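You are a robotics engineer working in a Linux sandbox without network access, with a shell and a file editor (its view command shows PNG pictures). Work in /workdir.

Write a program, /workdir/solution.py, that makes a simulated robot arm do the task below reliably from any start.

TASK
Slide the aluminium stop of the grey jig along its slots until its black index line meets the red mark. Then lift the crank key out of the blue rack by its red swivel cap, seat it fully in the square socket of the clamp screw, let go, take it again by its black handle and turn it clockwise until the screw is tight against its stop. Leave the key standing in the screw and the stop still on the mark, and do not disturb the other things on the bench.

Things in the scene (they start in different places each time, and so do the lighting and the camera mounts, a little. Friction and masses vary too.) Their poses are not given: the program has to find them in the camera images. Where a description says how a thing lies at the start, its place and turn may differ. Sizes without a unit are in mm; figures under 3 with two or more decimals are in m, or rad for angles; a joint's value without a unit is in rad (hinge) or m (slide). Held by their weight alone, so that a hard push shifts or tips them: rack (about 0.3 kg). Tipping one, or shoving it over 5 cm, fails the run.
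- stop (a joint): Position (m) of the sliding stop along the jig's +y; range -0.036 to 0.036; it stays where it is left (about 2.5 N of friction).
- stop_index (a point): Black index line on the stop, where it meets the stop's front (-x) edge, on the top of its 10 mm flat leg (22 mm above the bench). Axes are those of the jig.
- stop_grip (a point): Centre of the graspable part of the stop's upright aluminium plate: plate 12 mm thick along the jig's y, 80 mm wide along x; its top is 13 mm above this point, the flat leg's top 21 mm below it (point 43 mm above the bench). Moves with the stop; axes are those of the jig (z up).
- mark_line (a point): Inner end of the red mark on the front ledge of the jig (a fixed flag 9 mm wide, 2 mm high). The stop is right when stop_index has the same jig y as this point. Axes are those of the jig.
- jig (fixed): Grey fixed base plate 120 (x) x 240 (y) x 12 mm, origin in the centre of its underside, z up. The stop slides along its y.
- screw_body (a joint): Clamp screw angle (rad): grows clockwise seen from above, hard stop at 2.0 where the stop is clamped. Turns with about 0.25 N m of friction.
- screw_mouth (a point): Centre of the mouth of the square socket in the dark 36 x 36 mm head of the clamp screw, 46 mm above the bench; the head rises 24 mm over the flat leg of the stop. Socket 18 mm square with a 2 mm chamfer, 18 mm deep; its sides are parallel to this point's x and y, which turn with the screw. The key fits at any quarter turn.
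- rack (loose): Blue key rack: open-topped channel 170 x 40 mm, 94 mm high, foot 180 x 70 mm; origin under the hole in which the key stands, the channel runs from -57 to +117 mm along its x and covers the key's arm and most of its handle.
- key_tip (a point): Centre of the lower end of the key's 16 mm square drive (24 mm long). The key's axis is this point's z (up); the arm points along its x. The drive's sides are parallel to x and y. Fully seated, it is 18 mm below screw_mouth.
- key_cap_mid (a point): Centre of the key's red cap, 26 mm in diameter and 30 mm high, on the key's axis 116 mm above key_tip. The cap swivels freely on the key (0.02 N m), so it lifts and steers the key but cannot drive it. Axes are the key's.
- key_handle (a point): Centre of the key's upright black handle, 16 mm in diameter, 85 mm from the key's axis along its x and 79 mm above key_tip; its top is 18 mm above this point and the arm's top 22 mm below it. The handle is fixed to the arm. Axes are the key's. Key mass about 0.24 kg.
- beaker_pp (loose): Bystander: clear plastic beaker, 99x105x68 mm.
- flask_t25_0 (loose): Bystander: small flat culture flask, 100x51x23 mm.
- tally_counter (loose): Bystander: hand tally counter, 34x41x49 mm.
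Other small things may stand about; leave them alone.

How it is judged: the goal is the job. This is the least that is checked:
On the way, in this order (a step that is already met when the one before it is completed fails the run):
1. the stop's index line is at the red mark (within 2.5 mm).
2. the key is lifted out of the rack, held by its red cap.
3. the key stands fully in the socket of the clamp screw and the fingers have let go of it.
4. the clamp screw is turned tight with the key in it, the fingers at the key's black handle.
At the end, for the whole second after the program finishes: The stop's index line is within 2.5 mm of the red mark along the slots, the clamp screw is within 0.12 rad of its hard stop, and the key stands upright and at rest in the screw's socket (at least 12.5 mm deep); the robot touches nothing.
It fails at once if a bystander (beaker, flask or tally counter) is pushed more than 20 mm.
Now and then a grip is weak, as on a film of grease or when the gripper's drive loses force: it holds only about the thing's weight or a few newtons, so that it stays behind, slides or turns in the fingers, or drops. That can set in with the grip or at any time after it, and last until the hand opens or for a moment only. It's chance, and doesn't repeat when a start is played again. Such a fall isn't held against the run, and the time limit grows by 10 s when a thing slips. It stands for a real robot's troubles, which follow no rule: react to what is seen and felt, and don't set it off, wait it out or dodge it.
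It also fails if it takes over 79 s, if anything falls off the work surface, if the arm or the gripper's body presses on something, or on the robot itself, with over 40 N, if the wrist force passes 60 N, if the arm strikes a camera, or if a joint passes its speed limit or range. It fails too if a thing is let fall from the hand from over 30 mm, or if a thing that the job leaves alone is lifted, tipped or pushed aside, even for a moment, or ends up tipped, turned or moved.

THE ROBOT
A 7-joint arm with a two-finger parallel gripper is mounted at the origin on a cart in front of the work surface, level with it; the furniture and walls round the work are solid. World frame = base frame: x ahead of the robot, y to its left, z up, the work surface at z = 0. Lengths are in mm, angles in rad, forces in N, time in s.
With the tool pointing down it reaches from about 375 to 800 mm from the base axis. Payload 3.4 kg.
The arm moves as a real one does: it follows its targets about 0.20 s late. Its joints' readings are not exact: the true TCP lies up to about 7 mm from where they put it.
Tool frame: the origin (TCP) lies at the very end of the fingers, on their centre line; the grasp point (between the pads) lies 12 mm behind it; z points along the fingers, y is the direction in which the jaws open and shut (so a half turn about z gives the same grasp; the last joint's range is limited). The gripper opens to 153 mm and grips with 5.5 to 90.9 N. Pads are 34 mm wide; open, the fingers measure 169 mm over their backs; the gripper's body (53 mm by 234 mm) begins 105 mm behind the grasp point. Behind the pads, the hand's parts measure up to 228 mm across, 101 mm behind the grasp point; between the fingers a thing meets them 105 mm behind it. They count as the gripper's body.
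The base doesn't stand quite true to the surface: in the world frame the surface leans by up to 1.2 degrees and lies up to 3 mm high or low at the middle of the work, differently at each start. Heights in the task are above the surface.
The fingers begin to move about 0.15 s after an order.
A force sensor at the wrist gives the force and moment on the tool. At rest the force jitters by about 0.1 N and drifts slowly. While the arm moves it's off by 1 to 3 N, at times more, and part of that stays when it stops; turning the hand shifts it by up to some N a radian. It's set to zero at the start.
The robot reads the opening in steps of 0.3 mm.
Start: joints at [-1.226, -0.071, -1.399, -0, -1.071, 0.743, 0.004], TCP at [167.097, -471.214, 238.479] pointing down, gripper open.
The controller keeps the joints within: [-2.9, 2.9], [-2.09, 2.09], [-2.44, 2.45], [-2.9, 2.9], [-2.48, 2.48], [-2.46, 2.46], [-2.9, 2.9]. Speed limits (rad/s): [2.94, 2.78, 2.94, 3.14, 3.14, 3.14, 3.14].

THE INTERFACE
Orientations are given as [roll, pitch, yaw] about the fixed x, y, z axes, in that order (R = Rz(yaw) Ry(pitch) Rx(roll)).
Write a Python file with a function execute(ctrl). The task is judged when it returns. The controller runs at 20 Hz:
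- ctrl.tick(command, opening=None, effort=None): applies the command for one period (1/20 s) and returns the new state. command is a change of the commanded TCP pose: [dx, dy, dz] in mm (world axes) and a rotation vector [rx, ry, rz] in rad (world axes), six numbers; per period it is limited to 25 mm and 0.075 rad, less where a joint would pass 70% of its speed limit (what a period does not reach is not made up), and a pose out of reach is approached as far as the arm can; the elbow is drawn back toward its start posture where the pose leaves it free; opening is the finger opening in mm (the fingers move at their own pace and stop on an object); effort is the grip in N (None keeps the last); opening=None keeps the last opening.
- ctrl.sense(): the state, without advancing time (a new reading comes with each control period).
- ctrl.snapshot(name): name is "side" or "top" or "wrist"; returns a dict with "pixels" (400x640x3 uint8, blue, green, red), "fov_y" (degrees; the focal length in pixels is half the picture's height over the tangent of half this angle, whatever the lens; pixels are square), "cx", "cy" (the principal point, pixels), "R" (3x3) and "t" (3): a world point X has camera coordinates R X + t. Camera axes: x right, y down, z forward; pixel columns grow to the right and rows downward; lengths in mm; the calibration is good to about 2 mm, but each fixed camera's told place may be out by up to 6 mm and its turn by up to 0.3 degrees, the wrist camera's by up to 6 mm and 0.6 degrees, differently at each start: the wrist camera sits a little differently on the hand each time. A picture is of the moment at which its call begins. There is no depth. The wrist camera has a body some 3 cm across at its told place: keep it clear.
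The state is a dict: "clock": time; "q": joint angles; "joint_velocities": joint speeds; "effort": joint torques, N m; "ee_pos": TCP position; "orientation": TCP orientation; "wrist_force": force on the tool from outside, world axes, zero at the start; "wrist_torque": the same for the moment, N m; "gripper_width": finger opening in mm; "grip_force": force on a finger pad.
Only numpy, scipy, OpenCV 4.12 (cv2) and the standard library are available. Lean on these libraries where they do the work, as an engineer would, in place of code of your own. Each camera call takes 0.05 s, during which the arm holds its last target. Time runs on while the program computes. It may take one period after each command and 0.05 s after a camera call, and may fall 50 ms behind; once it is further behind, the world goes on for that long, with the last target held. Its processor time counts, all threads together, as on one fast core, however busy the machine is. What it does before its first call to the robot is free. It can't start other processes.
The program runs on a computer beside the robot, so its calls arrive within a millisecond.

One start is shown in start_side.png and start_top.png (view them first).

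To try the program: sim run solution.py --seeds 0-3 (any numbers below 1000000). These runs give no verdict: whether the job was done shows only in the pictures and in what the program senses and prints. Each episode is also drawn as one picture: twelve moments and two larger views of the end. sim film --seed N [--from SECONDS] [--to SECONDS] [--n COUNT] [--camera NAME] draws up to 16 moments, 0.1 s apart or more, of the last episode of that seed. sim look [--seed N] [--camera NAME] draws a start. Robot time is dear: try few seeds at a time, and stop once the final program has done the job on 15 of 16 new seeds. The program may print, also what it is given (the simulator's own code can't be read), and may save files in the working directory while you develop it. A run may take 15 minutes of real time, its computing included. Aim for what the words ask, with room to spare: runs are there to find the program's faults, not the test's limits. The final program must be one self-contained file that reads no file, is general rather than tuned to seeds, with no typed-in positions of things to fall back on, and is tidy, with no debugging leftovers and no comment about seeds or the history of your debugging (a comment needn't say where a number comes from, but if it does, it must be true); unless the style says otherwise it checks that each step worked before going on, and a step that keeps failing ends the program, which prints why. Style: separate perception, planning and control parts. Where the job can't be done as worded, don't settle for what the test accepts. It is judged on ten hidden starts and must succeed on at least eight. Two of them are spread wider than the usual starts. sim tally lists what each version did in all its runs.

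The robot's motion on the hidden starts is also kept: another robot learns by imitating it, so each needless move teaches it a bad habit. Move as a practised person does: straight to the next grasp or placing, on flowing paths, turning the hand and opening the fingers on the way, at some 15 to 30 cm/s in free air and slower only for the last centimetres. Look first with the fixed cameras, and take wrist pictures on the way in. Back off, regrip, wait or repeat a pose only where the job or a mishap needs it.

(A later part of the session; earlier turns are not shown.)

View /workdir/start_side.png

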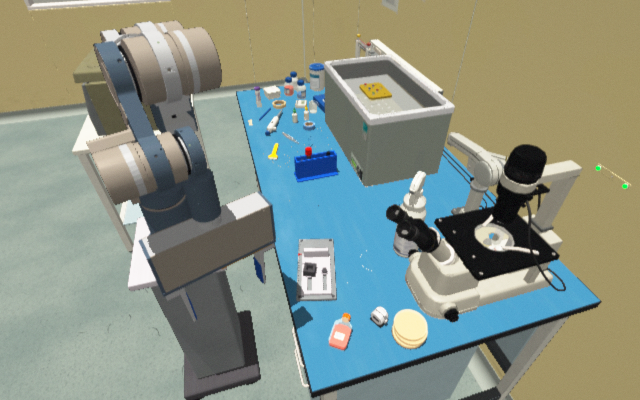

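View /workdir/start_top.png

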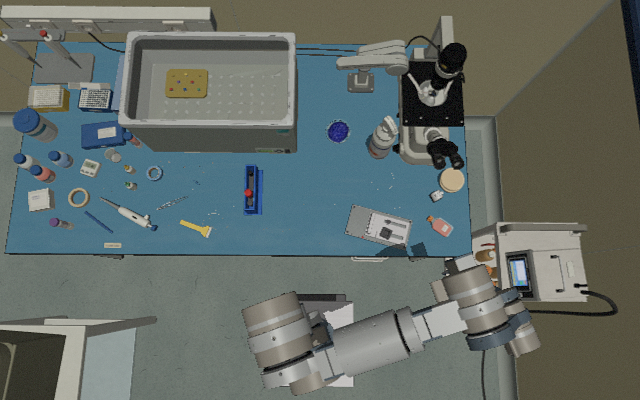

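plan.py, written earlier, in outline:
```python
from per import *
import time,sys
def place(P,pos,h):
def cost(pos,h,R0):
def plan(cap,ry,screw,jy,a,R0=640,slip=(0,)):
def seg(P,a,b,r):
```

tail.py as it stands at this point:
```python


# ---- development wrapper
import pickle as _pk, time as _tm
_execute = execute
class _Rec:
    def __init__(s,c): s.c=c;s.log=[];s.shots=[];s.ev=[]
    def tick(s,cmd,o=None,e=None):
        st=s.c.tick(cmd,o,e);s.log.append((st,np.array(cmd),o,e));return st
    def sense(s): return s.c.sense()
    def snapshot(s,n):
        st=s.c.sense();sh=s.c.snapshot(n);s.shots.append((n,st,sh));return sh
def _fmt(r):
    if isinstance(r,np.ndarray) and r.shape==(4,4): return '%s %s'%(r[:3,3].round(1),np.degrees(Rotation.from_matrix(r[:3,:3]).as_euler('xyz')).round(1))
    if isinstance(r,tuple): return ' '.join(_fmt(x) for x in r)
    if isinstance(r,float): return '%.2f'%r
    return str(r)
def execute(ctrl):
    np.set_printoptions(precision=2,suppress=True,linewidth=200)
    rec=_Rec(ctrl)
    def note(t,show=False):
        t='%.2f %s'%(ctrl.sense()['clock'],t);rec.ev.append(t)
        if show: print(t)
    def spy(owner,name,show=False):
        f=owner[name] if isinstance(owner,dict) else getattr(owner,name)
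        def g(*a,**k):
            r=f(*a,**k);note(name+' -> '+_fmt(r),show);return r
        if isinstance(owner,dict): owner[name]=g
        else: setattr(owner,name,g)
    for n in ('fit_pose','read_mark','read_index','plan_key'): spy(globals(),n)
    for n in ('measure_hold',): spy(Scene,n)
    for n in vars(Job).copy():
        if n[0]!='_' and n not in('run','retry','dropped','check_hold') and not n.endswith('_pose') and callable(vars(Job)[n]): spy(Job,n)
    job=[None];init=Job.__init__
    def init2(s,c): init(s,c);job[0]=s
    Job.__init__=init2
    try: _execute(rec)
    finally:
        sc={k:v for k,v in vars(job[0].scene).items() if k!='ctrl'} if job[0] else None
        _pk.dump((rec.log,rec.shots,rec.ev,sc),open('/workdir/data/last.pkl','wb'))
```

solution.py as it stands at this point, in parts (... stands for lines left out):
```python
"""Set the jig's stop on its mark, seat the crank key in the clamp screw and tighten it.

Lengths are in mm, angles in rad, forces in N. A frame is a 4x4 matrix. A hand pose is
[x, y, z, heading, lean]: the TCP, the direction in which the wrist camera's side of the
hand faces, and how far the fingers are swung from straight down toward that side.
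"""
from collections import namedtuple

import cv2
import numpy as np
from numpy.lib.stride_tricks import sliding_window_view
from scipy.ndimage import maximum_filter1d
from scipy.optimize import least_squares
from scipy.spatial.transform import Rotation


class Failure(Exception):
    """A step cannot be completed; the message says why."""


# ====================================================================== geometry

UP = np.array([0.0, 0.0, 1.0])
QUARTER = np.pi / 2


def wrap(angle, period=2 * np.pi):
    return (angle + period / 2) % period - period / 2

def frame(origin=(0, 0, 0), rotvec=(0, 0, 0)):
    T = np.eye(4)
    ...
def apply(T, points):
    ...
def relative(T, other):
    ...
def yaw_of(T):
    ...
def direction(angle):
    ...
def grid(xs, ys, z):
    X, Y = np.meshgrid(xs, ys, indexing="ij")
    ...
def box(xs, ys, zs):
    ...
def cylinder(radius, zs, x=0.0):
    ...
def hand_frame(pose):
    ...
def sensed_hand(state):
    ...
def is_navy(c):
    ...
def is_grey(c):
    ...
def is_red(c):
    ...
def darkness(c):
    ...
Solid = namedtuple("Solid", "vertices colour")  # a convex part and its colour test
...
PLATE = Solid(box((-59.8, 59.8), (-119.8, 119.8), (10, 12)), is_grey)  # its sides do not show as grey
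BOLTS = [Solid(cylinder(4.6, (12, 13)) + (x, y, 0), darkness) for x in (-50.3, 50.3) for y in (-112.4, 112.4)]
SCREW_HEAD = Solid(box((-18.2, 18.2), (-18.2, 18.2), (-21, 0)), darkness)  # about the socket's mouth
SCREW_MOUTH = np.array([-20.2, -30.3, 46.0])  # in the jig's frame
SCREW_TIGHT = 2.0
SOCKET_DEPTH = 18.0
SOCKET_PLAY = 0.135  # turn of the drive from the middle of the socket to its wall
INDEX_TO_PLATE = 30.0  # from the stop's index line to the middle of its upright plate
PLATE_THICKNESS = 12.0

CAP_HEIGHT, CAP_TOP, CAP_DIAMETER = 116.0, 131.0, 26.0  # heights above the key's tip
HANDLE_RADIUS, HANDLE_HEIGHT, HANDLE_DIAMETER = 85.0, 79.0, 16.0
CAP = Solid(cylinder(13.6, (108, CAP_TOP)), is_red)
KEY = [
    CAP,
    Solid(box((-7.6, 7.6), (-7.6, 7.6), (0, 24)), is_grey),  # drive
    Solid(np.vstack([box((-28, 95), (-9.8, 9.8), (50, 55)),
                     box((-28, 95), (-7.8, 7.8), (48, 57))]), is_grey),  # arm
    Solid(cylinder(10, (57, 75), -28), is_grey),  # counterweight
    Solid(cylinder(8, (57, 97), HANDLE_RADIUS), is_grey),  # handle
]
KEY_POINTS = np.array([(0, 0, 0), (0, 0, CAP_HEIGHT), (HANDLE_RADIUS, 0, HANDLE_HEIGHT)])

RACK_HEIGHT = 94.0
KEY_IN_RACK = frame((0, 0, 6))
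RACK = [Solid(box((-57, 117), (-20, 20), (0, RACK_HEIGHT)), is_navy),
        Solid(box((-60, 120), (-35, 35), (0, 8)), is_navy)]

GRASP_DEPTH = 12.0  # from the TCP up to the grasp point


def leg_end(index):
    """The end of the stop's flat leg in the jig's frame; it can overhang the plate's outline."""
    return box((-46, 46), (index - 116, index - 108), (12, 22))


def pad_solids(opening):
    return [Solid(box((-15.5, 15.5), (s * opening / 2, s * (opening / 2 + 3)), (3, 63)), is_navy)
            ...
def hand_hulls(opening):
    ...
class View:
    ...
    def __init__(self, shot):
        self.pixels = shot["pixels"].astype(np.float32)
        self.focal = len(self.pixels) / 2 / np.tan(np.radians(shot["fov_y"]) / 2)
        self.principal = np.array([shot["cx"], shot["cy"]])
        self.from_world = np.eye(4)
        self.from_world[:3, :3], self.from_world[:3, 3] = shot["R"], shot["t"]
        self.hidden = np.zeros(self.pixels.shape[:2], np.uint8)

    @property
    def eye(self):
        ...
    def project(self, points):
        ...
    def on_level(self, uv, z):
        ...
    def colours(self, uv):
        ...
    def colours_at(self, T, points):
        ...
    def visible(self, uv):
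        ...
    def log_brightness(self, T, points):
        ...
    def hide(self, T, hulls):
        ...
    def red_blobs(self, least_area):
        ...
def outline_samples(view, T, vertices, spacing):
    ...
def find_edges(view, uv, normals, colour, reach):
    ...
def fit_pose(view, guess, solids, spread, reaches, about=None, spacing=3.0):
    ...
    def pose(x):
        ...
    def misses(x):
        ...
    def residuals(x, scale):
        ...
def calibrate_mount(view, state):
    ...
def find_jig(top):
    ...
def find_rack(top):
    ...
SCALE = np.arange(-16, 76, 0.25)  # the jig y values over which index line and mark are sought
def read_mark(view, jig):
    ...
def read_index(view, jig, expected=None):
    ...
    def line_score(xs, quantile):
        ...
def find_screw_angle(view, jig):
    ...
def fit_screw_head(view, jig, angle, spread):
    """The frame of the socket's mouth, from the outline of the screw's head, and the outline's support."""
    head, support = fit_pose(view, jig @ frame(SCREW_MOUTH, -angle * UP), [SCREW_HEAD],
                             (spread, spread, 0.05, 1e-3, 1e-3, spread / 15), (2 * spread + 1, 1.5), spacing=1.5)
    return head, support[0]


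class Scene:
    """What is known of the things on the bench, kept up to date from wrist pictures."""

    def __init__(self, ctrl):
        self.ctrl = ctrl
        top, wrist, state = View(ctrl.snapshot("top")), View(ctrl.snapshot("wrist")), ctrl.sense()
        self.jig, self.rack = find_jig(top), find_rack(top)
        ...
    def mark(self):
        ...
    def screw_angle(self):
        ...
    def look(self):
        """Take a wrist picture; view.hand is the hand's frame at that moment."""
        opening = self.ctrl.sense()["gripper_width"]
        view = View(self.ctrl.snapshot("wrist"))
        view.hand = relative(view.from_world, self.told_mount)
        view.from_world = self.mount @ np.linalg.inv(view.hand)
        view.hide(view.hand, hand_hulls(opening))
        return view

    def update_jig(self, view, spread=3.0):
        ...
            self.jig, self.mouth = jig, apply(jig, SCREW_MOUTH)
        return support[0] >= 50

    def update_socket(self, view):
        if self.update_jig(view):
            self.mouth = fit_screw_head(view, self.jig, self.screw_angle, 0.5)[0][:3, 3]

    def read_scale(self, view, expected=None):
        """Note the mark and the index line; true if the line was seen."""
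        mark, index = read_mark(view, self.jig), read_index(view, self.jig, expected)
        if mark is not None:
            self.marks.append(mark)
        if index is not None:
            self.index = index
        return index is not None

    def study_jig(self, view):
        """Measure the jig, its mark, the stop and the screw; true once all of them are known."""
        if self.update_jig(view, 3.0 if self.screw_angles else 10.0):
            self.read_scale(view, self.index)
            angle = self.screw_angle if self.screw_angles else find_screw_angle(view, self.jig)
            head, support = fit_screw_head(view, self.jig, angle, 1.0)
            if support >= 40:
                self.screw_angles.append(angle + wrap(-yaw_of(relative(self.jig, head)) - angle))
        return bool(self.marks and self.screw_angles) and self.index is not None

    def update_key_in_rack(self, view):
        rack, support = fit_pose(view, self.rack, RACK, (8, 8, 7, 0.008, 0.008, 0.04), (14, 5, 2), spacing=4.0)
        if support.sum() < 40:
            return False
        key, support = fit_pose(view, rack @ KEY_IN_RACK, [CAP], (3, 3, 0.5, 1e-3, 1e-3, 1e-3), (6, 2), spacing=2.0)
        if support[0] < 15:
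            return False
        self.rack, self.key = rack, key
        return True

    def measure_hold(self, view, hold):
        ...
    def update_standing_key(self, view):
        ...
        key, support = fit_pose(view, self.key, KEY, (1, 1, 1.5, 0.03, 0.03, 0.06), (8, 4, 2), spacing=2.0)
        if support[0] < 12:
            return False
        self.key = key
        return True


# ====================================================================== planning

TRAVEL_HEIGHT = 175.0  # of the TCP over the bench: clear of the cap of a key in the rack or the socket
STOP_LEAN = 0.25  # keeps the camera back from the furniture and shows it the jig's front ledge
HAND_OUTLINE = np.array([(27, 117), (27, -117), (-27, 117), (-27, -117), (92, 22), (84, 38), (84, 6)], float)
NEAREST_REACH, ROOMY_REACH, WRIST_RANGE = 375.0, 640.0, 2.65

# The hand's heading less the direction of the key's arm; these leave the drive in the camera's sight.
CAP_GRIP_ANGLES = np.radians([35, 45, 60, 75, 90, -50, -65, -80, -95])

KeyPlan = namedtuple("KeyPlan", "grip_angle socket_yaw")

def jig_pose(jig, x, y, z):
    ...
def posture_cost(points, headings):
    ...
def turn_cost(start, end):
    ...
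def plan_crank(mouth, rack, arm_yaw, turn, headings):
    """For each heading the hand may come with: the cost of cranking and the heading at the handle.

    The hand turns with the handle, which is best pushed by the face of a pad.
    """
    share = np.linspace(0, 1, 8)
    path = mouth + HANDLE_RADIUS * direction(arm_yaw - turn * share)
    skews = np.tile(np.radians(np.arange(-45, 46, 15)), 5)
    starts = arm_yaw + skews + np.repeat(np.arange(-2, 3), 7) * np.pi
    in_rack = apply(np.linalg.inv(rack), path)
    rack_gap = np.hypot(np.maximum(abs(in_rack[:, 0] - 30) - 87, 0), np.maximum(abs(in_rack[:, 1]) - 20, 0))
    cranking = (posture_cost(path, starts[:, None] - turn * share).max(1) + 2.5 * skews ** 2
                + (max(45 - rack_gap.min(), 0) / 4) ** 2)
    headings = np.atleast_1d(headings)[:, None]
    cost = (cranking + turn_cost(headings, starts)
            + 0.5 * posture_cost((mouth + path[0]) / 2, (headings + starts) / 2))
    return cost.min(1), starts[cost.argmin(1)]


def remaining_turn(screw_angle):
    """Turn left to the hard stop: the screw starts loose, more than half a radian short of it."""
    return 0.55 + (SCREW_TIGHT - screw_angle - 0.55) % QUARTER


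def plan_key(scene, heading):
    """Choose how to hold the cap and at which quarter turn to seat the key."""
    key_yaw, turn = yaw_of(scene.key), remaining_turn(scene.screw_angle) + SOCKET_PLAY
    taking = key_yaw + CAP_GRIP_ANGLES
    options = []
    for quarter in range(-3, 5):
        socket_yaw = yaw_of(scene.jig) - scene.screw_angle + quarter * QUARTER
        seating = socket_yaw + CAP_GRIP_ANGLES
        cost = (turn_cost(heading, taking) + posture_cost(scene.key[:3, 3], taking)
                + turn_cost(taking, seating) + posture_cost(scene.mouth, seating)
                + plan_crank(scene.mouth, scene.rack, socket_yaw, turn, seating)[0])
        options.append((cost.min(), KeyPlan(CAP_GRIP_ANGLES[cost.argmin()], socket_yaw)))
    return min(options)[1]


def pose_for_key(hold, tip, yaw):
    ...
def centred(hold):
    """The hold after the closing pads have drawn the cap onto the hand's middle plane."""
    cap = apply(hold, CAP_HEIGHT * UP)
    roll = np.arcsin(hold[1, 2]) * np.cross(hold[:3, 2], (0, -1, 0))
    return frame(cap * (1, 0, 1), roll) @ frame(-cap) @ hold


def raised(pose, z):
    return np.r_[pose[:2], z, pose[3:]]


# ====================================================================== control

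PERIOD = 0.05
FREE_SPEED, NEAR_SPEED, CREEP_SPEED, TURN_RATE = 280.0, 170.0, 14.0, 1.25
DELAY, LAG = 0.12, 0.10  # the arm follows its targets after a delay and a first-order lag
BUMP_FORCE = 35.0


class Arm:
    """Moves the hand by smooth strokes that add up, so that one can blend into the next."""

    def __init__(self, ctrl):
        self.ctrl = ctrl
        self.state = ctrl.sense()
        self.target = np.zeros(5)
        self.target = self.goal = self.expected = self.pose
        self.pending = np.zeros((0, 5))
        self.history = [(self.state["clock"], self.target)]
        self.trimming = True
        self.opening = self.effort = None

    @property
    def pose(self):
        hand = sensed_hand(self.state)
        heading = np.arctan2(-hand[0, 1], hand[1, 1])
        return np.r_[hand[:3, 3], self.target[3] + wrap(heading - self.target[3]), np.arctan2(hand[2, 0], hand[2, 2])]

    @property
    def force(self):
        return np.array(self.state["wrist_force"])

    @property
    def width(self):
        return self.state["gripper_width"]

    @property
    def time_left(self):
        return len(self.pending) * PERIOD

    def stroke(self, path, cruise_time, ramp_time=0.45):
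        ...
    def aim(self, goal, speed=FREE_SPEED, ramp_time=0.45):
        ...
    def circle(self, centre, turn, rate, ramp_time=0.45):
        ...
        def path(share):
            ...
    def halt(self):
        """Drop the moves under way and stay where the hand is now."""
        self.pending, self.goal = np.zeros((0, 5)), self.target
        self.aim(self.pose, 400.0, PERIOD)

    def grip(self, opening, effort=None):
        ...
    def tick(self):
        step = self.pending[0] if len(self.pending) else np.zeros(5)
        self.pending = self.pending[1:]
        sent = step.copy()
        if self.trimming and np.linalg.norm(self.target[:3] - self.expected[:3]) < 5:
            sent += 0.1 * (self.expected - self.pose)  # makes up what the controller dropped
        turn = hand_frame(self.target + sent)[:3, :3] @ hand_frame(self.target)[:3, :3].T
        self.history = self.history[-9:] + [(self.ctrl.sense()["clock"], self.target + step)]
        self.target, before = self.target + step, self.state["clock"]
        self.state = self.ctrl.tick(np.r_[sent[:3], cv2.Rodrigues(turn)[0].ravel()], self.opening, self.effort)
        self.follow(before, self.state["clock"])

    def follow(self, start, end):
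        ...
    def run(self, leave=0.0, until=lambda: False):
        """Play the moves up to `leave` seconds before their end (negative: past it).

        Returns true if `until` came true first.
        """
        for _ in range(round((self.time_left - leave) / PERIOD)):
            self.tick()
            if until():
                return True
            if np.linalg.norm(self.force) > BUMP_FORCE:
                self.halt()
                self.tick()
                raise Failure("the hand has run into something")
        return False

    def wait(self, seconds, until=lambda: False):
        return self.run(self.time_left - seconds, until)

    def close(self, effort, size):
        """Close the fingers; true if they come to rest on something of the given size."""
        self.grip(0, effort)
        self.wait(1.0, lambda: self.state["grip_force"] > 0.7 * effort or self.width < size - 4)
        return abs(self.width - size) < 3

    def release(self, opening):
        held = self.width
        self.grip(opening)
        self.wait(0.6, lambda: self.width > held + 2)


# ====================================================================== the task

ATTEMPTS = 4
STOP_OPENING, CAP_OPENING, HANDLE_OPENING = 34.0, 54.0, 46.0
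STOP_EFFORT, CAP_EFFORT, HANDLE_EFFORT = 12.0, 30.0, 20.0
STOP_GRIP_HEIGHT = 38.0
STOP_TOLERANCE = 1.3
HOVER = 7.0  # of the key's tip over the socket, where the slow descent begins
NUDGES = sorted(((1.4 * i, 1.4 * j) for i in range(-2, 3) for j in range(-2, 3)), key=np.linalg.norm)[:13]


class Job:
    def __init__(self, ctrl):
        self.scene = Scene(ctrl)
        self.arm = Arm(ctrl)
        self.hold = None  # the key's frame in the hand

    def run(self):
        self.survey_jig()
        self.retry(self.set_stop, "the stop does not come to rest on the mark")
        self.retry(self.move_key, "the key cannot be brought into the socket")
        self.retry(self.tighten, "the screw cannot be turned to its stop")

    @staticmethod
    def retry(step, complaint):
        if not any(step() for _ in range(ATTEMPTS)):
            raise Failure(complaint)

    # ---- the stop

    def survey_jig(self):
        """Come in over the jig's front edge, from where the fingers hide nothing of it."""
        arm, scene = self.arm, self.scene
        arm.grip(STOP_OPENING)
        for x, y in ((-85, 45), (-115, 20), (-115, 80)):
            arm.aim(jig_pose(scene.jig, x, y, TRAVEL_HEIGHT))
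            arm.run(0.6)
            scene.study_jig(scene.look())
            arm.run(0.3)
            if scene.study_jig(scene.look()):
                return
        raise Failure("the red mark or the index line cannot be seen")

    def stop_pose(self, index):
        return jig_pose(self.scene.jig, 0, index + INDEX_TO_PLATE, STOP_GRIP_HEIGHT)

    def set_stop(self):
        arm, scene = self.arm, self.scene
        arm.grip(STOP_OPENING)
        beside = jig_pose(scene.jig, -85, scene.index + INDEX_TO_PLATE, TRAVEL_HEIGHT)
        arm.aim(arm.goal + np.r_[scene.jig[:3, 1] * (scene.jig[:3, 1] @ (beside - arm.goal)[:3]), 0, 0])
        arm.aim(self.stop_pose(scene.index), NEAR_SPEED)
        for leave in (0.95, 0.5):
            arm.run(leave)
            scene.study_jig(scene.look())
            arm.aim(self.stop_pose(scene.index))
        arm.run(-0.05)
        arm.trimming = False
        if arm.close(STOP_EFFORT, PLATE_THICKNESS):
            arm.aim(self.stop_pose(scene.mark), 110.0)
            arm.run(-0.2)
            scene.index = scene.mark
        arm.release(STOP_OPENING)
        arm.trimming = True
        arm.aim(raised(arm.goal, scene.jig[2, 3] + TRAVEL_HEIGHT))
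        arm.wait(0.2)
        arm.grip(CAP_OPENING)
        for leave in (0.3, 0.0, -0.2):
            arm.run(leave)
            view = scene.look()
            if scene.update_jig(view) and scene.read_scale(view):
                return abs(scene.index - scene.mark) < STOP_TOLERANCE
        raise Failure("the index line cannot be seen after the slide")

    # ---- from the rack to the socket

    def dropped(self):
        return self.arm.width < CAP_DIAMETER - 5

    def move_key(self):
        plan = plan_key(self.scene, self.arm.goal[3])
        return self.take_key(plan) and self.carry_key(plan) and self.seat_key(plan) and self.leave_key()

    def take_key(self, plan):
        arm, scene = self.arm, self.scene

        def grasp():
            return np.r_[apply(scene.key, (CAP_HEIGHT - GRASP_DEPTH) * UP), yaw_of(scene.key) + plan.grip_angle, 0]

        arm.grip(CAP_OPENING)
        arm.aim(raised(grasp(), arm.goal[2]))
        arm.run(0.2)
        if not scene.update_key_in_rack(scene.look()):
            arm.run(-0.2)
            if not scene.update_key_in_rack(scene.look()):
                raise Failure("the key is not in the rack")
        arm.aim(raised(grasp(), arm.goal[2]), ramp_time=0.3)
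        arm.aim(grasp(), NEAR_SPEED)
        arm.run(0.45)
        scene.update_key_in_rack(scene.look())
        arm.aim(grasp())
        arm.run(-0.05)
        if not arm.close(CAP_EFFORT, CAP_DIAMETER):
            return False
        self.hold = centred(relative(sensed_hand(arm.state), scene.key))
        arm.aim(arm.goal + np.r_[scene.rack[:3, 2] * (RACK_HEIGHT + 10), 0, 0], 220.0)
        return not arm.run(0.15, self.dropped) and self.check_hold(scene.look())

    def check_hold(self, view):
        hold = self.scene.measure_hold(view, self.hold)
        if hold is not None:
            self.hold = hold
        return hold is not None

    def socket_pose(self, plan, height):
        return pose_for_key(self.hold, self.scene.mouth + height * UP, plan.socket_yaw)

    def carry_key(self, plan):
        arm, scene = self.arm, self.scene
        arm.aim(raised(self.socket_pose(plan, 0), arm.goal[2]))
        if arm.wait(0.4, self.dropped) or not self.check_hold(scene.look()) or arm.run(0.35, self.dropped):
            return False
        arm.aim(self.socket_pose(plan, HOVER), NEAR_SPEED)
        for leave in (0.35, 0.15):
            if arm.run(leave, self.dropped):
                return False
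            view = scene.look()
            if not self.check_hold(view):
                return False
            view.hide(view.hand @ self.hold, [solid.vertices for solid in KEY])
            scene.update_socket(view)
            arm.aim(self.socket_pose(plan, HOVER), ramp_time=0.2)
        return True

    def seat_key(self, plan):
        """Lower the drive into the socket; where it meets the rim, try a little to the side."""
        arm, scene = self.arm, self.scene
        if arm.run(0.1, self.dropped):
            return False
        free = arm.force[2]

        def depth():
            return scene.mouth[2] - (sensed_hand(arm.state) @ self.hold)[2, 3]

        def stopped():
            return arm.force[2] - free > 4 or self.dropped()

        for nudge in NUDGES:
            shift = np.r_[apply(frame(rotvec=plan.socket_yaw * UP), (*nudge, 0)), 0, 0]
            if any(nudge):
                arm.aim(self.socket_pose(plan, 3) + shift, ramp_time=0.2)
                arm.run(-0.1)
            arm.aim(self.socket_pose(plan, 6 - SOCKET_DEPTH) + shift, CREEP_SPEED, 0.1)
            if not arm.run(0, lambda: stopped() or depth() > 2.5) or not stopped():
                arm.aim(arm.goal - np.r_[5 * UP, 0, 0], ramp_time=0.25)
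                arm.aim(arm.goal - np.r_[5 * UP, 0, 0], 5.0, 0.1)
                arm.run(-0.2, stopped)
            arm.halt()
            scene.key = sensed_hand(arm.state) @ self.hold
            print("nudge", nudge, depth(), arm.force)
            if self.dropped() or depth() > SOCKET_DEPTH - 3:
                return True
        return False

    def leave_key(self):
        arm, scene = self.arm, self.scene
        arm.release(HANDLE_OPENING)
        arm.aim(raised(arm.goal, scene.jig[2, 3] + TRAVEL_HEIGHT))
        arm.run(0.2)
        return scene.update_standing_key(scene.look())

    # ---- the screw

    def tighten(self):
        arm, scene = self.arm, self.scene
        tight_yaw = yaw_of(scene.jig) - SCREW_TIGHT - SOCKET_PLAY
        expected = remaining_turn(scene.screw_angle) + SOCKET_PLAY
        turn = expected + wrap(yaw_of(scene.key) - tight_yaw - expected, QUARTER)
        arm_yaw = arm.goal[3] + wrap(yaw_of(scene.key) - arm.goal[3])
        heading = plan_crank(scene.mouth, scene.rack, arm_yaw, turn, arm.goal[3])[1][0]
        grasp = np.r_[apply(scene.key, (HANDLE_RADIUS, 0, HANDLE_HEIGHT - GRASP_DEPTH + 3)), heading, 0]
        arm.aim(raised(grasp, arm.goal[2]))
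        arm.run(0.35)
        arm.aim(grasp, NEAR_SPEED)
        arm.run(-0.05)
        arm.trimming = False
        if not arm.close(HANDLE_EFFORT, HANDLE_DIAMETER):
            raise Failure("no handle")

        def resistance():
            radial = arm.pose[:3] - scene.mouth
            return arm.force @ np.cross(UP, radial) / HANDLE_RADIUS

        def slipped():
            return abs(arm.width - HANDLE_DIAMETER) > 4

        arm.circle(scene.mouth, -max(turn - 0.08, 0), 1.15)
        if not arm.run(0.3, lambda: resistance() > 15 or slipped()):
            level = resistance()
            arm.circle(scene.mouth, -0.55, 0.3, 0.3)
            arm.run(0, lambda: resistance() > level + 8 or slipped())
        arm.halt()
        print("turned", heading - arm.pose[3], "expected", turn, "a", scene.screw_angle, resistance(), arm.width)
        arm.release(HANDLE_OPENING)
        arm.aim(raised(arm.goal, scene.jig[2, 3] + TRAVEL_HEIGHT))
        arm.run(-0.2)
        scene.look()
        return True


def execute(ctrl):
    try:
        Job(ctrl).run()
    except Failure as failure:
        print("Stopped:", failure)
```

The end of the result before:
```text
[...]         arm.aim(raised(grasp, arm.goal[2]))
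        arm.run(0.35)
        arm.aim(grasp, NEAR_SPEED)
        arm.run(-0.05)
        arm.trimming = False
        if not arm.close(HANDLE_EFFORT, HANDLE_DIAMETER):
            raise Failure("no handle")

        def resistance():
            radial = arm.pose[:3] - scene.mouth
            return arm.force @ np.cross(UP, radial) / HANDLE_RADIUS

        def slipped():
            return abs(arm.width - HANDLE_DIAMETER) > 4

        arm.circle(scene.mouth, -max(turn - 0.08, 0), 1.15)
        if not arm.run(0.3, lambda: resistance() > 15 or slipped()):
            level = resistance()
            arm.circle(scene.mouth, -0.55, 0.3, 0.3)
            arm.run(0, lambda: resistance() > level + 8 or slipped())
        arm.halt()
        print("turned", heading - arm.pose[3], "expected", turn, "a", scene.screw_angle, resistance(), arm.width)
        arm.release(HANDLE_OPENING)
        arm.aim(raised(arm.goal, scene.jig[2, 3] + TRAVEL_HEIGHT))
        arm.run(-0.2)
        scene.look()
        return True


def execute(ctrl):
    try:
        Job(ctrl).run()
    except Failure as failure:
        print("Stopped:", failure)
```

```bash
cd /workdir; python3 - <<'E'
s=open('solution.py').read()
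def rep(a,b):
    global s
    assert s.count(a)==1,(a,s.count(a)); s=s.replace(a,b)
rep('''

# ====================================================================== geometry''','''

class Slip(Exception):
    """The fingers have no good hold of what they should be holding."""


# ====================================================================== geometry''')
rep('''        self.hidden = np.zeros(self.pixels.shape[:2], np.uint8)
''','''        self.hidden = np.zeros(self.pixels.shape[:2], np.uint8)
        self.hand = None  # for a wrist picture, the hand's frame at that moment
''')
rep('''        """Take a wrist picture; view.hand is the hand's frame at that moment."""''','''        """Take a wrist picture, with the camera's place corrected and the hand masked out."""''')
rep('''    def read_scale(self, view, expected=None):
        """Note the mark and the index line; true if the line was seen."""
        mark, index = read_mark(view, self.jig), read_index(view, self.jig, expected)''','''    def read_scale(self, view):
        """Note the mark and the index line; true if the line was seen."""
        mark, index = read_mark(view, self.jig), read_index(view, self.jig, self.index)''')
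rep("self.read_scale(view, self.index)","self.read_scale(view)")
rep('''class Scene:''','''def find_handle(view, key):
    """The turn about its axis that brings the key's handle onto the darkest spot nearby."""
    turns = np.arange(-0.9, 0.9, 0.02)
    core = cylinder(4, (70, 80, 90), HANDLE_RADIUS)[::4]
    level = view.log_brightness(key, np.array([apply(frame(rotvec=turn * UP), core) for turn in turns]))
    level = np.nan_to_num(level, nan=np.log(90)).mean(1)
    near = abs(turns - turns[level.argmin()]) < 0.15
    return np.average(turns[near], weights=np.clip(level.min() + 0.15 - level[near], 0, None))


def key_shift(one, other):
    """How far apart two poses of the key are, at its tip, cap or handle."""
    return abs(apply(one, KEY_POINTS) - apply(other, KEY_POINTS)).max()


def measure_hold(view, hold):
    """The key's frame in the hand, given the earlier estimate; None if the key cannot be made out."""
    def fit(guess):
        pivot = view.hand @ frame(apply(guess, CAP_HEIGHT * UP))
        key, support = fit_pose(view, view.hand @ guess, KEY, (2, 0.7, 2, 0.006, 0.03, 0.06), (7, 3, 2), pivot, 2.0)
        return support, relative(view.hand, key)

    support, measured = fit(hold)
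    if support[0] >= 30 and key_shift(measured, hold) < 2.5:
        return measured if support[1] >= 6 else hold  # only a sight of the drive improves on what is known
    fits = [(support, measured)] + [fit(hold @ frame(slide * UP)) for slide in (-24, -16, -8, 8, 16)]
    support, measured = fit(max(fits, key=lambda found: 2 * found[0][0] + found[0][1:].sum())[1])
    return measured if support[0] >= 12 and support[1:].sum() >= 10 else None


class Scene:''')
a=s.index("    def update_key_in_rack");b=s.index("# ====================================================================== planning")
s=s[:a]+'''    def update_key_in_rack(self, view, height_spread):
        """Measure the rack and the cap over it; true if both are there."""
        rack, support = fit_pose(view, self.rack, RACK, (8, 8, 7, 0.008, 0.008, 0.04), (14, 5, 2), spacing=4.0)
        if support.sum() < 40:
            return False
        key, support = fit_pose(view, rack @ KEY_IN_RACK, [CAP], (3, 3, height_spread, 1e-3, 1e-3, 1e-3),
                                (6 + round(height_spread), 4, 2), spacing=2.0)
        if support[0] < 15:
            return False
        self.rack, self.key = rack, key
        return True

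    def seated_key(self, yaw):
        return frame(self.mouth - SOCKET_DEPTH * UP, yaw * UP)

    def update_key_in_socket(self, view, yaw):
        """True if the key stands in the socket, with its arm toward about `yaw`."""
        seated = self.seated_key(yaw)
        key, support = fit_pose(view, seated, KEY, (1, 1, 1.5, 0.03, 0.03, 0.06), (8, 4, 2), spacing=2.0)
        if support[0] < 20 or key[2, 2] < np.cos(0.14):
            return False
        self.key = key
        return True

    def update_handle(self, view, yaw):
        """Find which way the seated key points, near `yaw`."""
        self.key = self.seated_key(yaw + find_handle(view, self.seated_key(yaw)))


'''+s[b:]
rep('''def plan_key(''','''def tight_yaw(scene):
    """The way the seated key will point once it has driven the screw to its stop."""
    expected = yaw_of(scene.key) - remaining_turn(scene.screw_angle) - SOCKET_PLAY
    return expected + wrap(yaw_of(scene.jig) - SCREW_TIGHT - SOCKET_PLAY - expected, QUARTER)


def plan_key(''')
rep('''def raised(pose, z):
    return np.r_[pose[:2], z, pose[3:]]
''','''def raised(pose, z):
    return np.r_[pose[:2], z, pose[3:]]


def shifted(pose, shift):
    return np.r_[pose[:3] + shift, pose[3:]]
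''')
rep('''        self.trimming = True
        self.opening = self.effort = None
''','''        self.opening = self.effort = None
        self.held_size = None  # of the thing between the fingers
        self.anchored = False  # the hand holds something that is fixed to the bench
''')
rep('''    @property
    def time_left''','''    @property
    def grip_is_weak(self):
        return self.state["grip_force"] < 0.6 * self.effort

    @property
    def time_left''')
rep('''        """Drop the moves under way and stay where the hand is now."""
        self.pending, self.goal = np.zeros((0, 5)), self.target
        self.aim(self.pose, 400.0, PERIOD)
''','''        """On contact: drop the moves under way and draw the target back to where the hand is."""
        self.pending, self.goal = np.zeros((0, 5)), self.target
        self.aim(self.pose, 400.0, PERIOD)
        while len(self.pending):
            self.tick()

    def brake(self):
        """In free air: let the moves under way die down."""
        self.pending = self.pending[:3] * np.array([0.7, 0.4, 0.15])[:len(self.pending), None]
        self.goal = self.target + self.pending.sum(0)
''')
rep("if self.trimming and","if not self.anchored and")
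rep("# makes up what the controller dropped","# at low speed, makes up for lost motion")
a=s.index("        for _ in range(round((self.time_left - leave)")
s=s[:a]+'''        for _ in range(round((self.time_left - leave) / PERIOD)):
            self.tick()
            if self.held_size is not None and abs(self.width - self.held_size) > 4:
                self.held_size = None
                self.brake()
                raise Slip
            if until():
                return True
            if np.linalg.norm(self.force) > BUMP_FORCE:
                self.halt()
                raise Failure("the hand has run into something")
        return False

    def wait(self, seconds, until=lambda: False):
        return self.run(self.time_left - seconds, until)

    def close(self, effort, size, anchored=False):
        """Close the fingers firmly on a thing of the given size."""
        self.grip(0, effort)
        self.anchored = anchored
        self.wait(0.8, lambda: not self.grip_is_weak or self.width < size - 4)
        if self.grip_is_weak or abs(self.width - size) > 3:
            raise Slip
        self.held_size = size

    def release(self, opening):
        free = min(self.width + 2, opening - 1)
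        self.held_size = None
        self.grip(opening)
        self.wait(0.6, lambda: self.width > free)
        self.anchored = False


# ====================================================================== the task

ATTEMPTS = 4
STOP_OPENING, CAP_OPENING, HANDLE_OPENING = 34.0, 54.0, 46.0
STOP_EFFORT, CAP_EFFORT, HANDLE_EFFORT, FIRM_EFFORT = 12.0, 30.0, 20.0, 70.0
STOP_GRIP, CAP_GRIP, HANDLE_GRIP = 38.0, 99.0, 70.0  # TCP heights over the jig's base or the key's tip
STOP_TOLERANCE = 1.5
STOP_GIVE = 0.5  # by which the arm falls short against the stop's friction
CARRY_HEIGHT = RACK_HEIGHT + 16  # of the key's tip
HOVER = 7.0  # of the key's tip over the socket, where the slow descent begins
TOUCH_FORCE, TIGHT_FORCE = 4.0, 8.0
NUDGES = sorted(((1.4 * i, 1.4 * j, 0) for i in range(-2, 3) for j in range(-2, 3)), key=np.linalg.norm)[:21]


class Job:
    """The three steps. Each returns whether it worked, and can be begun again if not."""

    def __init__(self, ctrl):
        self.scene = Scene(ctrl)
        self.arm = Arm(ctrl)
        self.hold = None  # the key's frame in the hand
        self.tight_yaw = None

    def run(self):
        self.retry(self.set_stop, "the stop does not come to rest on the mark")
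        self.retry(self.move_key, "the key keeps slipping from the fingers")
        self.tight_yaw = tight_yaw(self.scene)
        self.retry(self.tighten_screw, "the screw cannot be turned to its stop")

    @staticmethod
    def retry(step, complaint):
        if not any(step() for _ in range(ATTEMPTS)):
            raise Failure(complaint)

    def let_go(self, opening):
        """Open the fingers and start upward."""
        arm, scene = self.arm, self.scene
        arm.release(opening)
        arm.aim(raised(arm.goal, max(arm.goal[2], scene.jig[2, 3] + TRAVEL_HEIGHT)))

    # ---- step 1: the stop

    def set_stop(self):
        arm, scene = self.arm, self.scene
        self.survey_jig()
        if self.stop_is_set():
            return True
        with suppress(Slip):
            self.take_stop()
            self.slide_stop()
        self.let_go(STOP_OPENING)
        arm.wait(0.2)
        arm.grip(CAP_OPENING)  # the index line now shows between the fingers
        for leave in (0.3, 0.1):
            arm.run(leave)
            view = scene.look()
            if scene.update_jig(view) and scene.read_scale(view):
                return self.stop_is_set()
        return False

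    def stop_is_set(self):
        return abs(self.scene.index - self.scene.mark) < STOP_TOLERANCE

    def stop_pose(self, index):
        return jig_pose(self.scene.jig, 0, index + INDEX_TO_PLATE, STOP_GRIP)

    def survey_jig(self):
        """Come in over the jig's front edge, from where the fingers hide nothing of it."""
        arm, scene = self.arm, self.scene
        arm.grip(STOP_OPENING)
        scene.index = None
        for x, y in ((-85, 45), (-115, 10), (-115, 80)):
            arm.aim(jig_pose(scene.jig, x, y, TRAVEL_HEIGHT))
            arm.run(0.6)
            scene.study_jig(scene.look())
            arm.run(0.3)
            if scene.study_jig(scene.look()):
                return
        raise Failure("the mark, the index line or the screw cannot be made out")

    def take_stop(self):
        arm, scene = self.arm, self.scene
        slots = scene.jig[:3, 1]
        arm.aim(shifted(arm.goal, slots * (slots @ (self.stop_pose(scene.index) - arm.goal)[:3])))  # in line early
        arm.aim(self.stop_pose(scene.index), NEAR_SPEED)
        for leave in (0.95, 0.5):
            arm.run(leave)
            scene.study_jig(scene.look())
            arm.aim(self.stop_pose(scene.index))
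        arm.run(-0.05)
        arm.close(STOP_EFFORT, PLATE_THICKNESS, anchored=True)

    def slide_stop(self):
        arm, scene = self.arm, self.scene
        arm.aim(self.stop_pose(scene.mark + np.copysign(STOP_GIVE, scene.mark - scene.index)), 110.0)
        arm.run(-0.2)
        scene.index = scene.mark  # where the line is to be looked for

    # ---- step 2: the key from the rack into the socket

    def move_key(self):
        arm, scene = self.arm, self.scene
        plan = plan_key(scene, arm.goal[3])
        with suppress(Slip):
            self.take_key(plan)
            self.lift_key()
            self.carry_key(plan)
            self.seat_key(plan)
        self.let_go(HANDLE_OPENING)
        for leave in (0.2, -0.2):
            arm.run(leave)
            if scene.update_key_in_socket(scene.look(), plan.socket_yaw):
                return True
        return False

    def cap_pose(self, plan):
        key = self.scene.key
        return np.r_[apply(key, CAP_GRIP * UP), yaw_of(key) + plan.grip_angle, 0]

    def socket_pose(self, plan, height, nudge=(0, 0, 0)):
        tip = apply(frame(self.scene.mouth + height * UP, plan.socket_yaw * UP), nudge)
        return pose_for_key(self.hold, tip, plan.socket_yaw)

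    def check_hold(self, view):
        """Measure how the key hangs in the hand; true if it has not slipped since the last look."""
        hold = measure_hold(view, self.hold)
        if hold is None:
            return False
        slide = abs(apply(relative(self.hold, hold), CAP_HEIGHT * UP)[2] - CAP_HEIGHT)
        self.hold = hold
        return slide < 5

    def take_key(self, plan):
        arm, scene = self.arm, self.scene
        height_spread = 0.5 if self.hold is None else 10.0  # after a slip the key may stand beside its hole
        above = max(arm.goal[2], scene.key[2, 3] + CAP_TOP + 30)
        arm.grip(CAP_OPENING)
        arm.aim(raised(self.cap_pose(plan), above))
        for leave in (0.2, -0.25):
            arm.run(leave)
            if scene.update_key_in_rack(scene.look(), height_spread):
                break
        else:
            raise Failure("the key stands neither in the rack nor in the socket")
        arm.aim(raised(self.cap_pose(plan), above), ramp_time=0.3)
        arm.aim(self.cap_pose(plan), NEAR_SPEED)
        arm.run(0.45)
        scene.update_key_in_rack(scene.look(), height_spread)
        arm.aim(self.cap_pose(plan))
        arm.run(-0.05)
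        arm.close(CAP_EFFORT, CAP_DIAMETER)
        self.hold = centred(relative(sensed_hand(arm.state), scene.key))

    def lift_key(self):
        """Draw the key up out of the rack; if the grip gives way, set it back while the rack still guides it."""
        arm, scene = self.arm, self.scene
        start, start_hold = arm.goal, self.hold
        arm.aim(shifted(start, scene.rack[:3, 2] * (CARRY_HEIGHT - relative(scene.rack, scene.key)[2, 3])), 220.0)
        if not arm.run(0.15, lambda: arm.grip_is_weak) and self.check_hold(scene.look()):
            return
        arm.brake()
        rest = shifted(start, (start_hold[2, 3] - self.hold[2, 3]) * UP)
        arm.aim(raised(rest, min(rest[2] + 28, arm.goal[2])), NEAR_SPEED)
        arm.run(-0.1)
        free = arm.force[2]
        arm.aim(rest, 1.5 * CREEP_SPEED, 0.1)
        arm.run(-0.15, lambda: arm.force[2] - free > TOUCH_FORCE)
        arm.halt()
        raise Slip

    def watch_key(self):
        """Take a picture of the held key, and grip harder if it has slipped."""
        view = self.scene.look()
        if not self.check_hold(view):
            self.arm.grip(0, FIRM_EFFORT)
        return view

    def carry_key(self, plan):
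        arm, scene = self.arm, self.scene

        def over_socket():
            return self.socket_pose(plan, scene.rack[2, 3] + CARRY_HEIGHT - scene.mouth[2])

        arm.aim(over_socket())
        arm.wait(0.4)
        self.watch_key()
        arm.aim(over_socket(), ramp_time=0.3)
        arm.run(0.35)
        arm.aim(self.socket_pose(plan, HOVER), NEAR_SPEED)
        for leave in (0.4, 0.15):
            arm.run(leave)
            view = self.watch_key()
            view.hide(view.hand @ self.hold, [solid.vertices for solid in KEY])
            scene.update_socket(view)
            arm.aim(self.socket_pose(plan, HOVER), ramp_time=0.2)
        arm.run(0.1)

    def key_depth(self):
        return self.scene.mouth[2] - (sensed_hand(self.arm.state) @ self.hold)[2, 3]

    def seat_key(self, plan):
        """Lower the drive to the socket's floor; where it meets the rim instead, try a little to the side."""
        arm = self.arm
        readings = deque([arm.force[2]], maxlen=6)

        def touching():
            readings.append(arm.force[2])
            return readings[-1] - min(readings) > TOUCH_FORCE

        for nudge in NUDGES:
            if any(nudge):
                arm.aim(self.socket_pose(plan, 3, nudge), 100.0, 0.2)
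                arm.run(-0.1)
            arm.aim(self.socket_pose(plan, 3 - SOCKET_DEPTH, nudge), CREEP_SPEED, 0.1)
            arm.run(0, lambda: touching() or self.key_depth() > 3)
            if not touching():
                arm.aim(shifted(arm.goal, -7 * UP), ramp_time=0.3)
                if not arm.run(0, touching):
                    arm.aim(shifted(arm.goal, -2 * UP), CREEP_SPEED, PERIOD)
                    arm.run(-0.15, touching)
            arm.halt()
            self.watch_key()
            if self.key_depth() > SOCKET_DEPTH - 4:
                return
        raise Failure("the key's drive does not find the socket")

    # ---- step 3: the screw

    def tighten_screw(self):
        arm, scene = self.arm, self.scene
        felt_stop = False
        with suppress(Slip):
            self.take_handle()
            felt_stop = self.crank()
        self.let_go(HANDLE_OPENING if felt_stop else 2 * HANDLE_OPENING)
        arm.run(-0.1)
        scene.update_handle(scene.look(), self.hand_bearing())
        return felt_stop and self.turn_left(yaw_of(scene.key)) < 2 * SOCKET_PLAY + 0.08

    def turn_left(self, yaw):
        """How far the key has to turn clockwise from pointing toward `yaw`."""
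        return wrap(yaw - self.tight_yaw - 1) + 1

    def hand_bearing(self):
        x, y, _ = self.arm.pose[:3] - self.scene.mouth
        return np.arctan2(y, x)

    def take_handle(self):
        arm, scene = self.arm, self.scene
        yaw = arm.goal[3] + wrap(yaw_of(scene.key) - arm.goal[3])
        heading = plan_crank(scene.mouth, scene.rack, yaw, self.turn_left(yaw) + 0.2, arm.goal[3])[1][0]
        grasp = np.r_[apply(scene.key, (HANDLE_RADIUS, 0, HANDLE_GRIP)), heading, 0]
        arm.grip(HANDLE_OPENING)
        arm.aim(raised(grasp, arm.goal[2]))
        arm.run(0.35)
        arm.aim(grasp, NEAR_SPEED)
        arm.run(-0.05)
        arm.close(HANDLE_EFFORT, HANDLE_DIAMETER, anchored=True)

    def crank(self):
        """Turn briskly to just short of the stop, then slowly; true if the stop is felt where it should be."""
        arm, scene = self.arm, self.scene

        def resistance():
            return arm.force @ direction(self.hand_bearing() + QUARTER)

        arm.circle(scene.mouth, -max(self.turn_left(self.hand_bearing()) - 0.05, 0), 1.15)
        felt = arm.run(0.3, lambda: resistance() > 2 * TIGHT_FORCE)
        if not felt:
            running = resistance()
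            arm.circle(scene.mouth, -0.5, 0.35, 0.3)
            felt = arm.run(-0.1, lambda: resistance() > running + TIGHT_FORCE)
        arm.halt()
        return felt and self.turn_left(self.hand_bearing()) < 0.03


def execute(ctrl):
    try:
        Job(ctrl).run()
    except Failure as failure:
        print("Stopped:", failure)
    else:
        print("Done: the stop is on the mark and the screw is tight.")
'''
rep("from collections import namedtuple\n","from collections import deque, namedtuple\nfrom contextlib import suppress\n")
rep("GRASP_DEPTH = 12.0  # from the TCP up to the grasp point\n\n\n","\n")
rep("HANDLE_RADIUS, HANDLE_HEIGHT, HANDLE_DIAMETER","HANDLE_RADIUS, HANDLE_HEIGHT, HANDLE_DIAMETER")
rep("max(45 - rack_gap","max(45 - rack_gap")
rep("    key_yaw, turn = yaw_of(scene.key), remaining_turn(scene.screw_angle) + SOCKET_PLAY\n","    key_yaw, turn = yaw_of(scene.key), remaining_turn(scene.screw_angle) + SOCKET_PLAY + OVERRUN\n")
rep("self.turn_left(yaw) + 0.2","self.turn_left(yaw) + OVERRUN")
rep("NEAREST_REACH, ROOMY","OVERRUN = 0.2  # the hand turns on by about this much while the force builds up at the screw's stop\nNEAREST_REACH, ROOMY")
open('solution.py','w').write(s)
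t=open('tail.py').read()
t=t.replace("'read_index','plan_key')","'read_index','plan_key','measure_hold','find_handle')").replace("    for n in ('measure_hold',): spy(Scene,n)\n","")
t=t.replace("'dropped','check_hold')","'check_hold','key_depth','hand_bearing','turn_left','let_go','watch_key','stop_is_set')")
t=t.replace("    job=[None]","""    wk=Job.watch_key
    def wk2(s):
        r=wk(s)
        if s.key_depth()>-3: note('touch depth %.1f'%s.key_depth(),True)
        return r
    Job.watch_key=wk2
    job=[None]""")
t=t.replace("""    try: _execute(rec)
""","""    if 'inject' in globals(): inject(rec,job,note)
    try:
        _execute(rec)
        if job[0] and job[0].tight_yaw is not None:
            S=job[0].scene;v=S.look();S.update_jig(v) if 0 else 0
            v.hide(S.key,[s.vertices for s in KEY]+[cylinder(10,(50,108))]);H,n=fit_screw_head(v,S.jig,2.0,1.5)
            print('index-mark %.2f  screw0 %.2f screw %.3f (n=%d) handle left %.2f'%(S.index-S.mark,S.screw_angle,-yaw_of(relative(S.jig,H)),n,job[0].turn_left(yaw_of(S.key))))
""")
open('tail.py','w').write(t)
E
cat > off.py <<'E'
# offline clearance of whole nominal paths against hand-measured furniture
from solution import *
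from plan import clear as _c, HP, seg
rng=np.random.default_rng(1)
def clear(p):
    P=apply(hand_frame(p),HP[:,:3]);q=np.stack([715-P[:,0],52-P[:,1],P[:,2]-330],-1);bath=np.linalg.norm(np.maximum(q,0),axis=-1)+np.minimum(q.max(-1),0)
    D=[bath,np.minimum(seg(P,(742,-270,0),(742,-270,200),42),seg(P,(712,-285,288),(752,-260,305),18)),np.minimum(seg(P,(592,-415,340),(660,-425,290),24),seg(P,(660,-445,290),(740,-445,200),50))]
    return [(d-HP[:,3]).min() for d in D]
out=[];rot=[]
for i in range(500):
    S=Scene.__new__(Scene);S.jig=frame((rng.uniform(430,645),rng.uniform(-280,270),0),rng.uniform(-.4,.4)*UP);S.rack=frame((rng.uniform(390,580),rng.uniform(-290,270),0),rng.uniform(-.5,.5)*UP)
    S.mouth=apply(S.jig,SCREW_MOUTH);S.key=S.rack@KEY_IN_RACK;S.screw_angles=[rng.uniform(0,.6)]
    if np.linalg.norm(S.mouth[:2])>635 or abs(S.jig[1,3]-S.rack[1,3])<185: continue
    pl=plan_key(S,yaw_of(S.jig));h=yaw_of(S.key)+pl.grip_angle;hs=pl.socket_yaw+pl.grip_angle;turn=remaining_turn(S.screw_angle)+.335
    hc=plan_crank(S.mouth,S.rack,pl.socket_yaw,turn,hs)[1][0];hp=S.mouth+85*direction(pl.socket_yaw)
    W=[np.array([167,-471,238,-1.23,0]),jig_pose(S.jig,-85,45,175),jig_pose(S.jig,0,35,38),jig_pose(S.jig,0,85,38),jig_pose(S.jig,0,85,175)]+[np.r_[S.key[:2,3],z,h,0] for z in (175,105,209)]+[np.r_[S.mouth[:2],z,hs,0] for z in (209,127,175)]+[np.r_[hp[:2],z,hc,0] for z in(175,98)]
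    W+=[np.r_[(S.mouth+85*direction(pl.socket_yaw-a))[:2],98,hc-a,0] for a in np.linspace(0,turn,12)[1:]];W.append(raised(W[-1],175))
    c=np.array([[clear(a+(b-a)*u) for u in np.linspace(0,1,8)] for a,b in zip(W,W[1:])]).min(1)
    out.append(c.min());rot.append(abs(np.diff(np.array(W)[:,3])).sum())
    q=max(abs(np.arctan2(w[1],w[0])-w[3]) for w in W)
    if c.min()<12 or q>2.7: print(S.mouth[:2].round(),S.key[:2,3].round(),np.degrees([yaw_of(S.jig),pl.socket_yaw,pl.grip_angle,hc]).round(),'leg',np.unravel_index(c.argmin(),c.shape),round(c.min()),round(q,2))
print(len(out),np.mean(np.array(out)<0),np.percentile(out,[1,5,25]),np.mean(rot))
E
python3 off.py | sed 's/np.int64//g'
```

```text
[618. 140.] [ 515. -152.] [ 18. -80.  90.  55.] leg ((8), (0)) 10 2.13
[611.  56.] [ 421. -277.] [   9. -114.   90.   36.] leg ((8), (0)) 10 1.72
[616.  45.] [ 402. -261.] [  4. -91.  90.  44.] leg ((8), (0)) 7 1.86
[ 509. -282.] [490. 189.] [ -18. -108.  -65.  102.] leg ((10), (2)) -1 2.52
[ 517. -257.] [540. 269.] [   1. -100.   45.  110.] leg ((10), (2)) -1 2.52
[ 604. -178.] [439. 204.] [   4. -105.   60.  120.] leg ((10), (1)) -3 2.52
[594. 215.] [ 404. -214.] [ 11. -83.  75.  52.] leg ((10), (0)) 1 1.83
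[ 534. -273.] [447. -39.] [ -20. -112.  -65.  113.] leg ((10), (2)) -18 2.61
[606. 171.] [461. -23.] [ -11. -102.   90.  108.] leg ((10), (0)) 2 1.74
[458. 134.] [ 521. -282.] [15. -5. 35. 10.] leg ((5), (2)) 7 1.96
[612.  -5.] [ 391. -225.] [ -18. -118.   90.   62.] leg ((2), (0)) 4 2.47
[ 589. -226.] [511.  43.] [ -19. -132.   90.    3.] leg ((11), (2)) 5 1.89
193 0.02072538860103627 [-1.566836    8.77019452 42.41606288] 6.926945954017517
```

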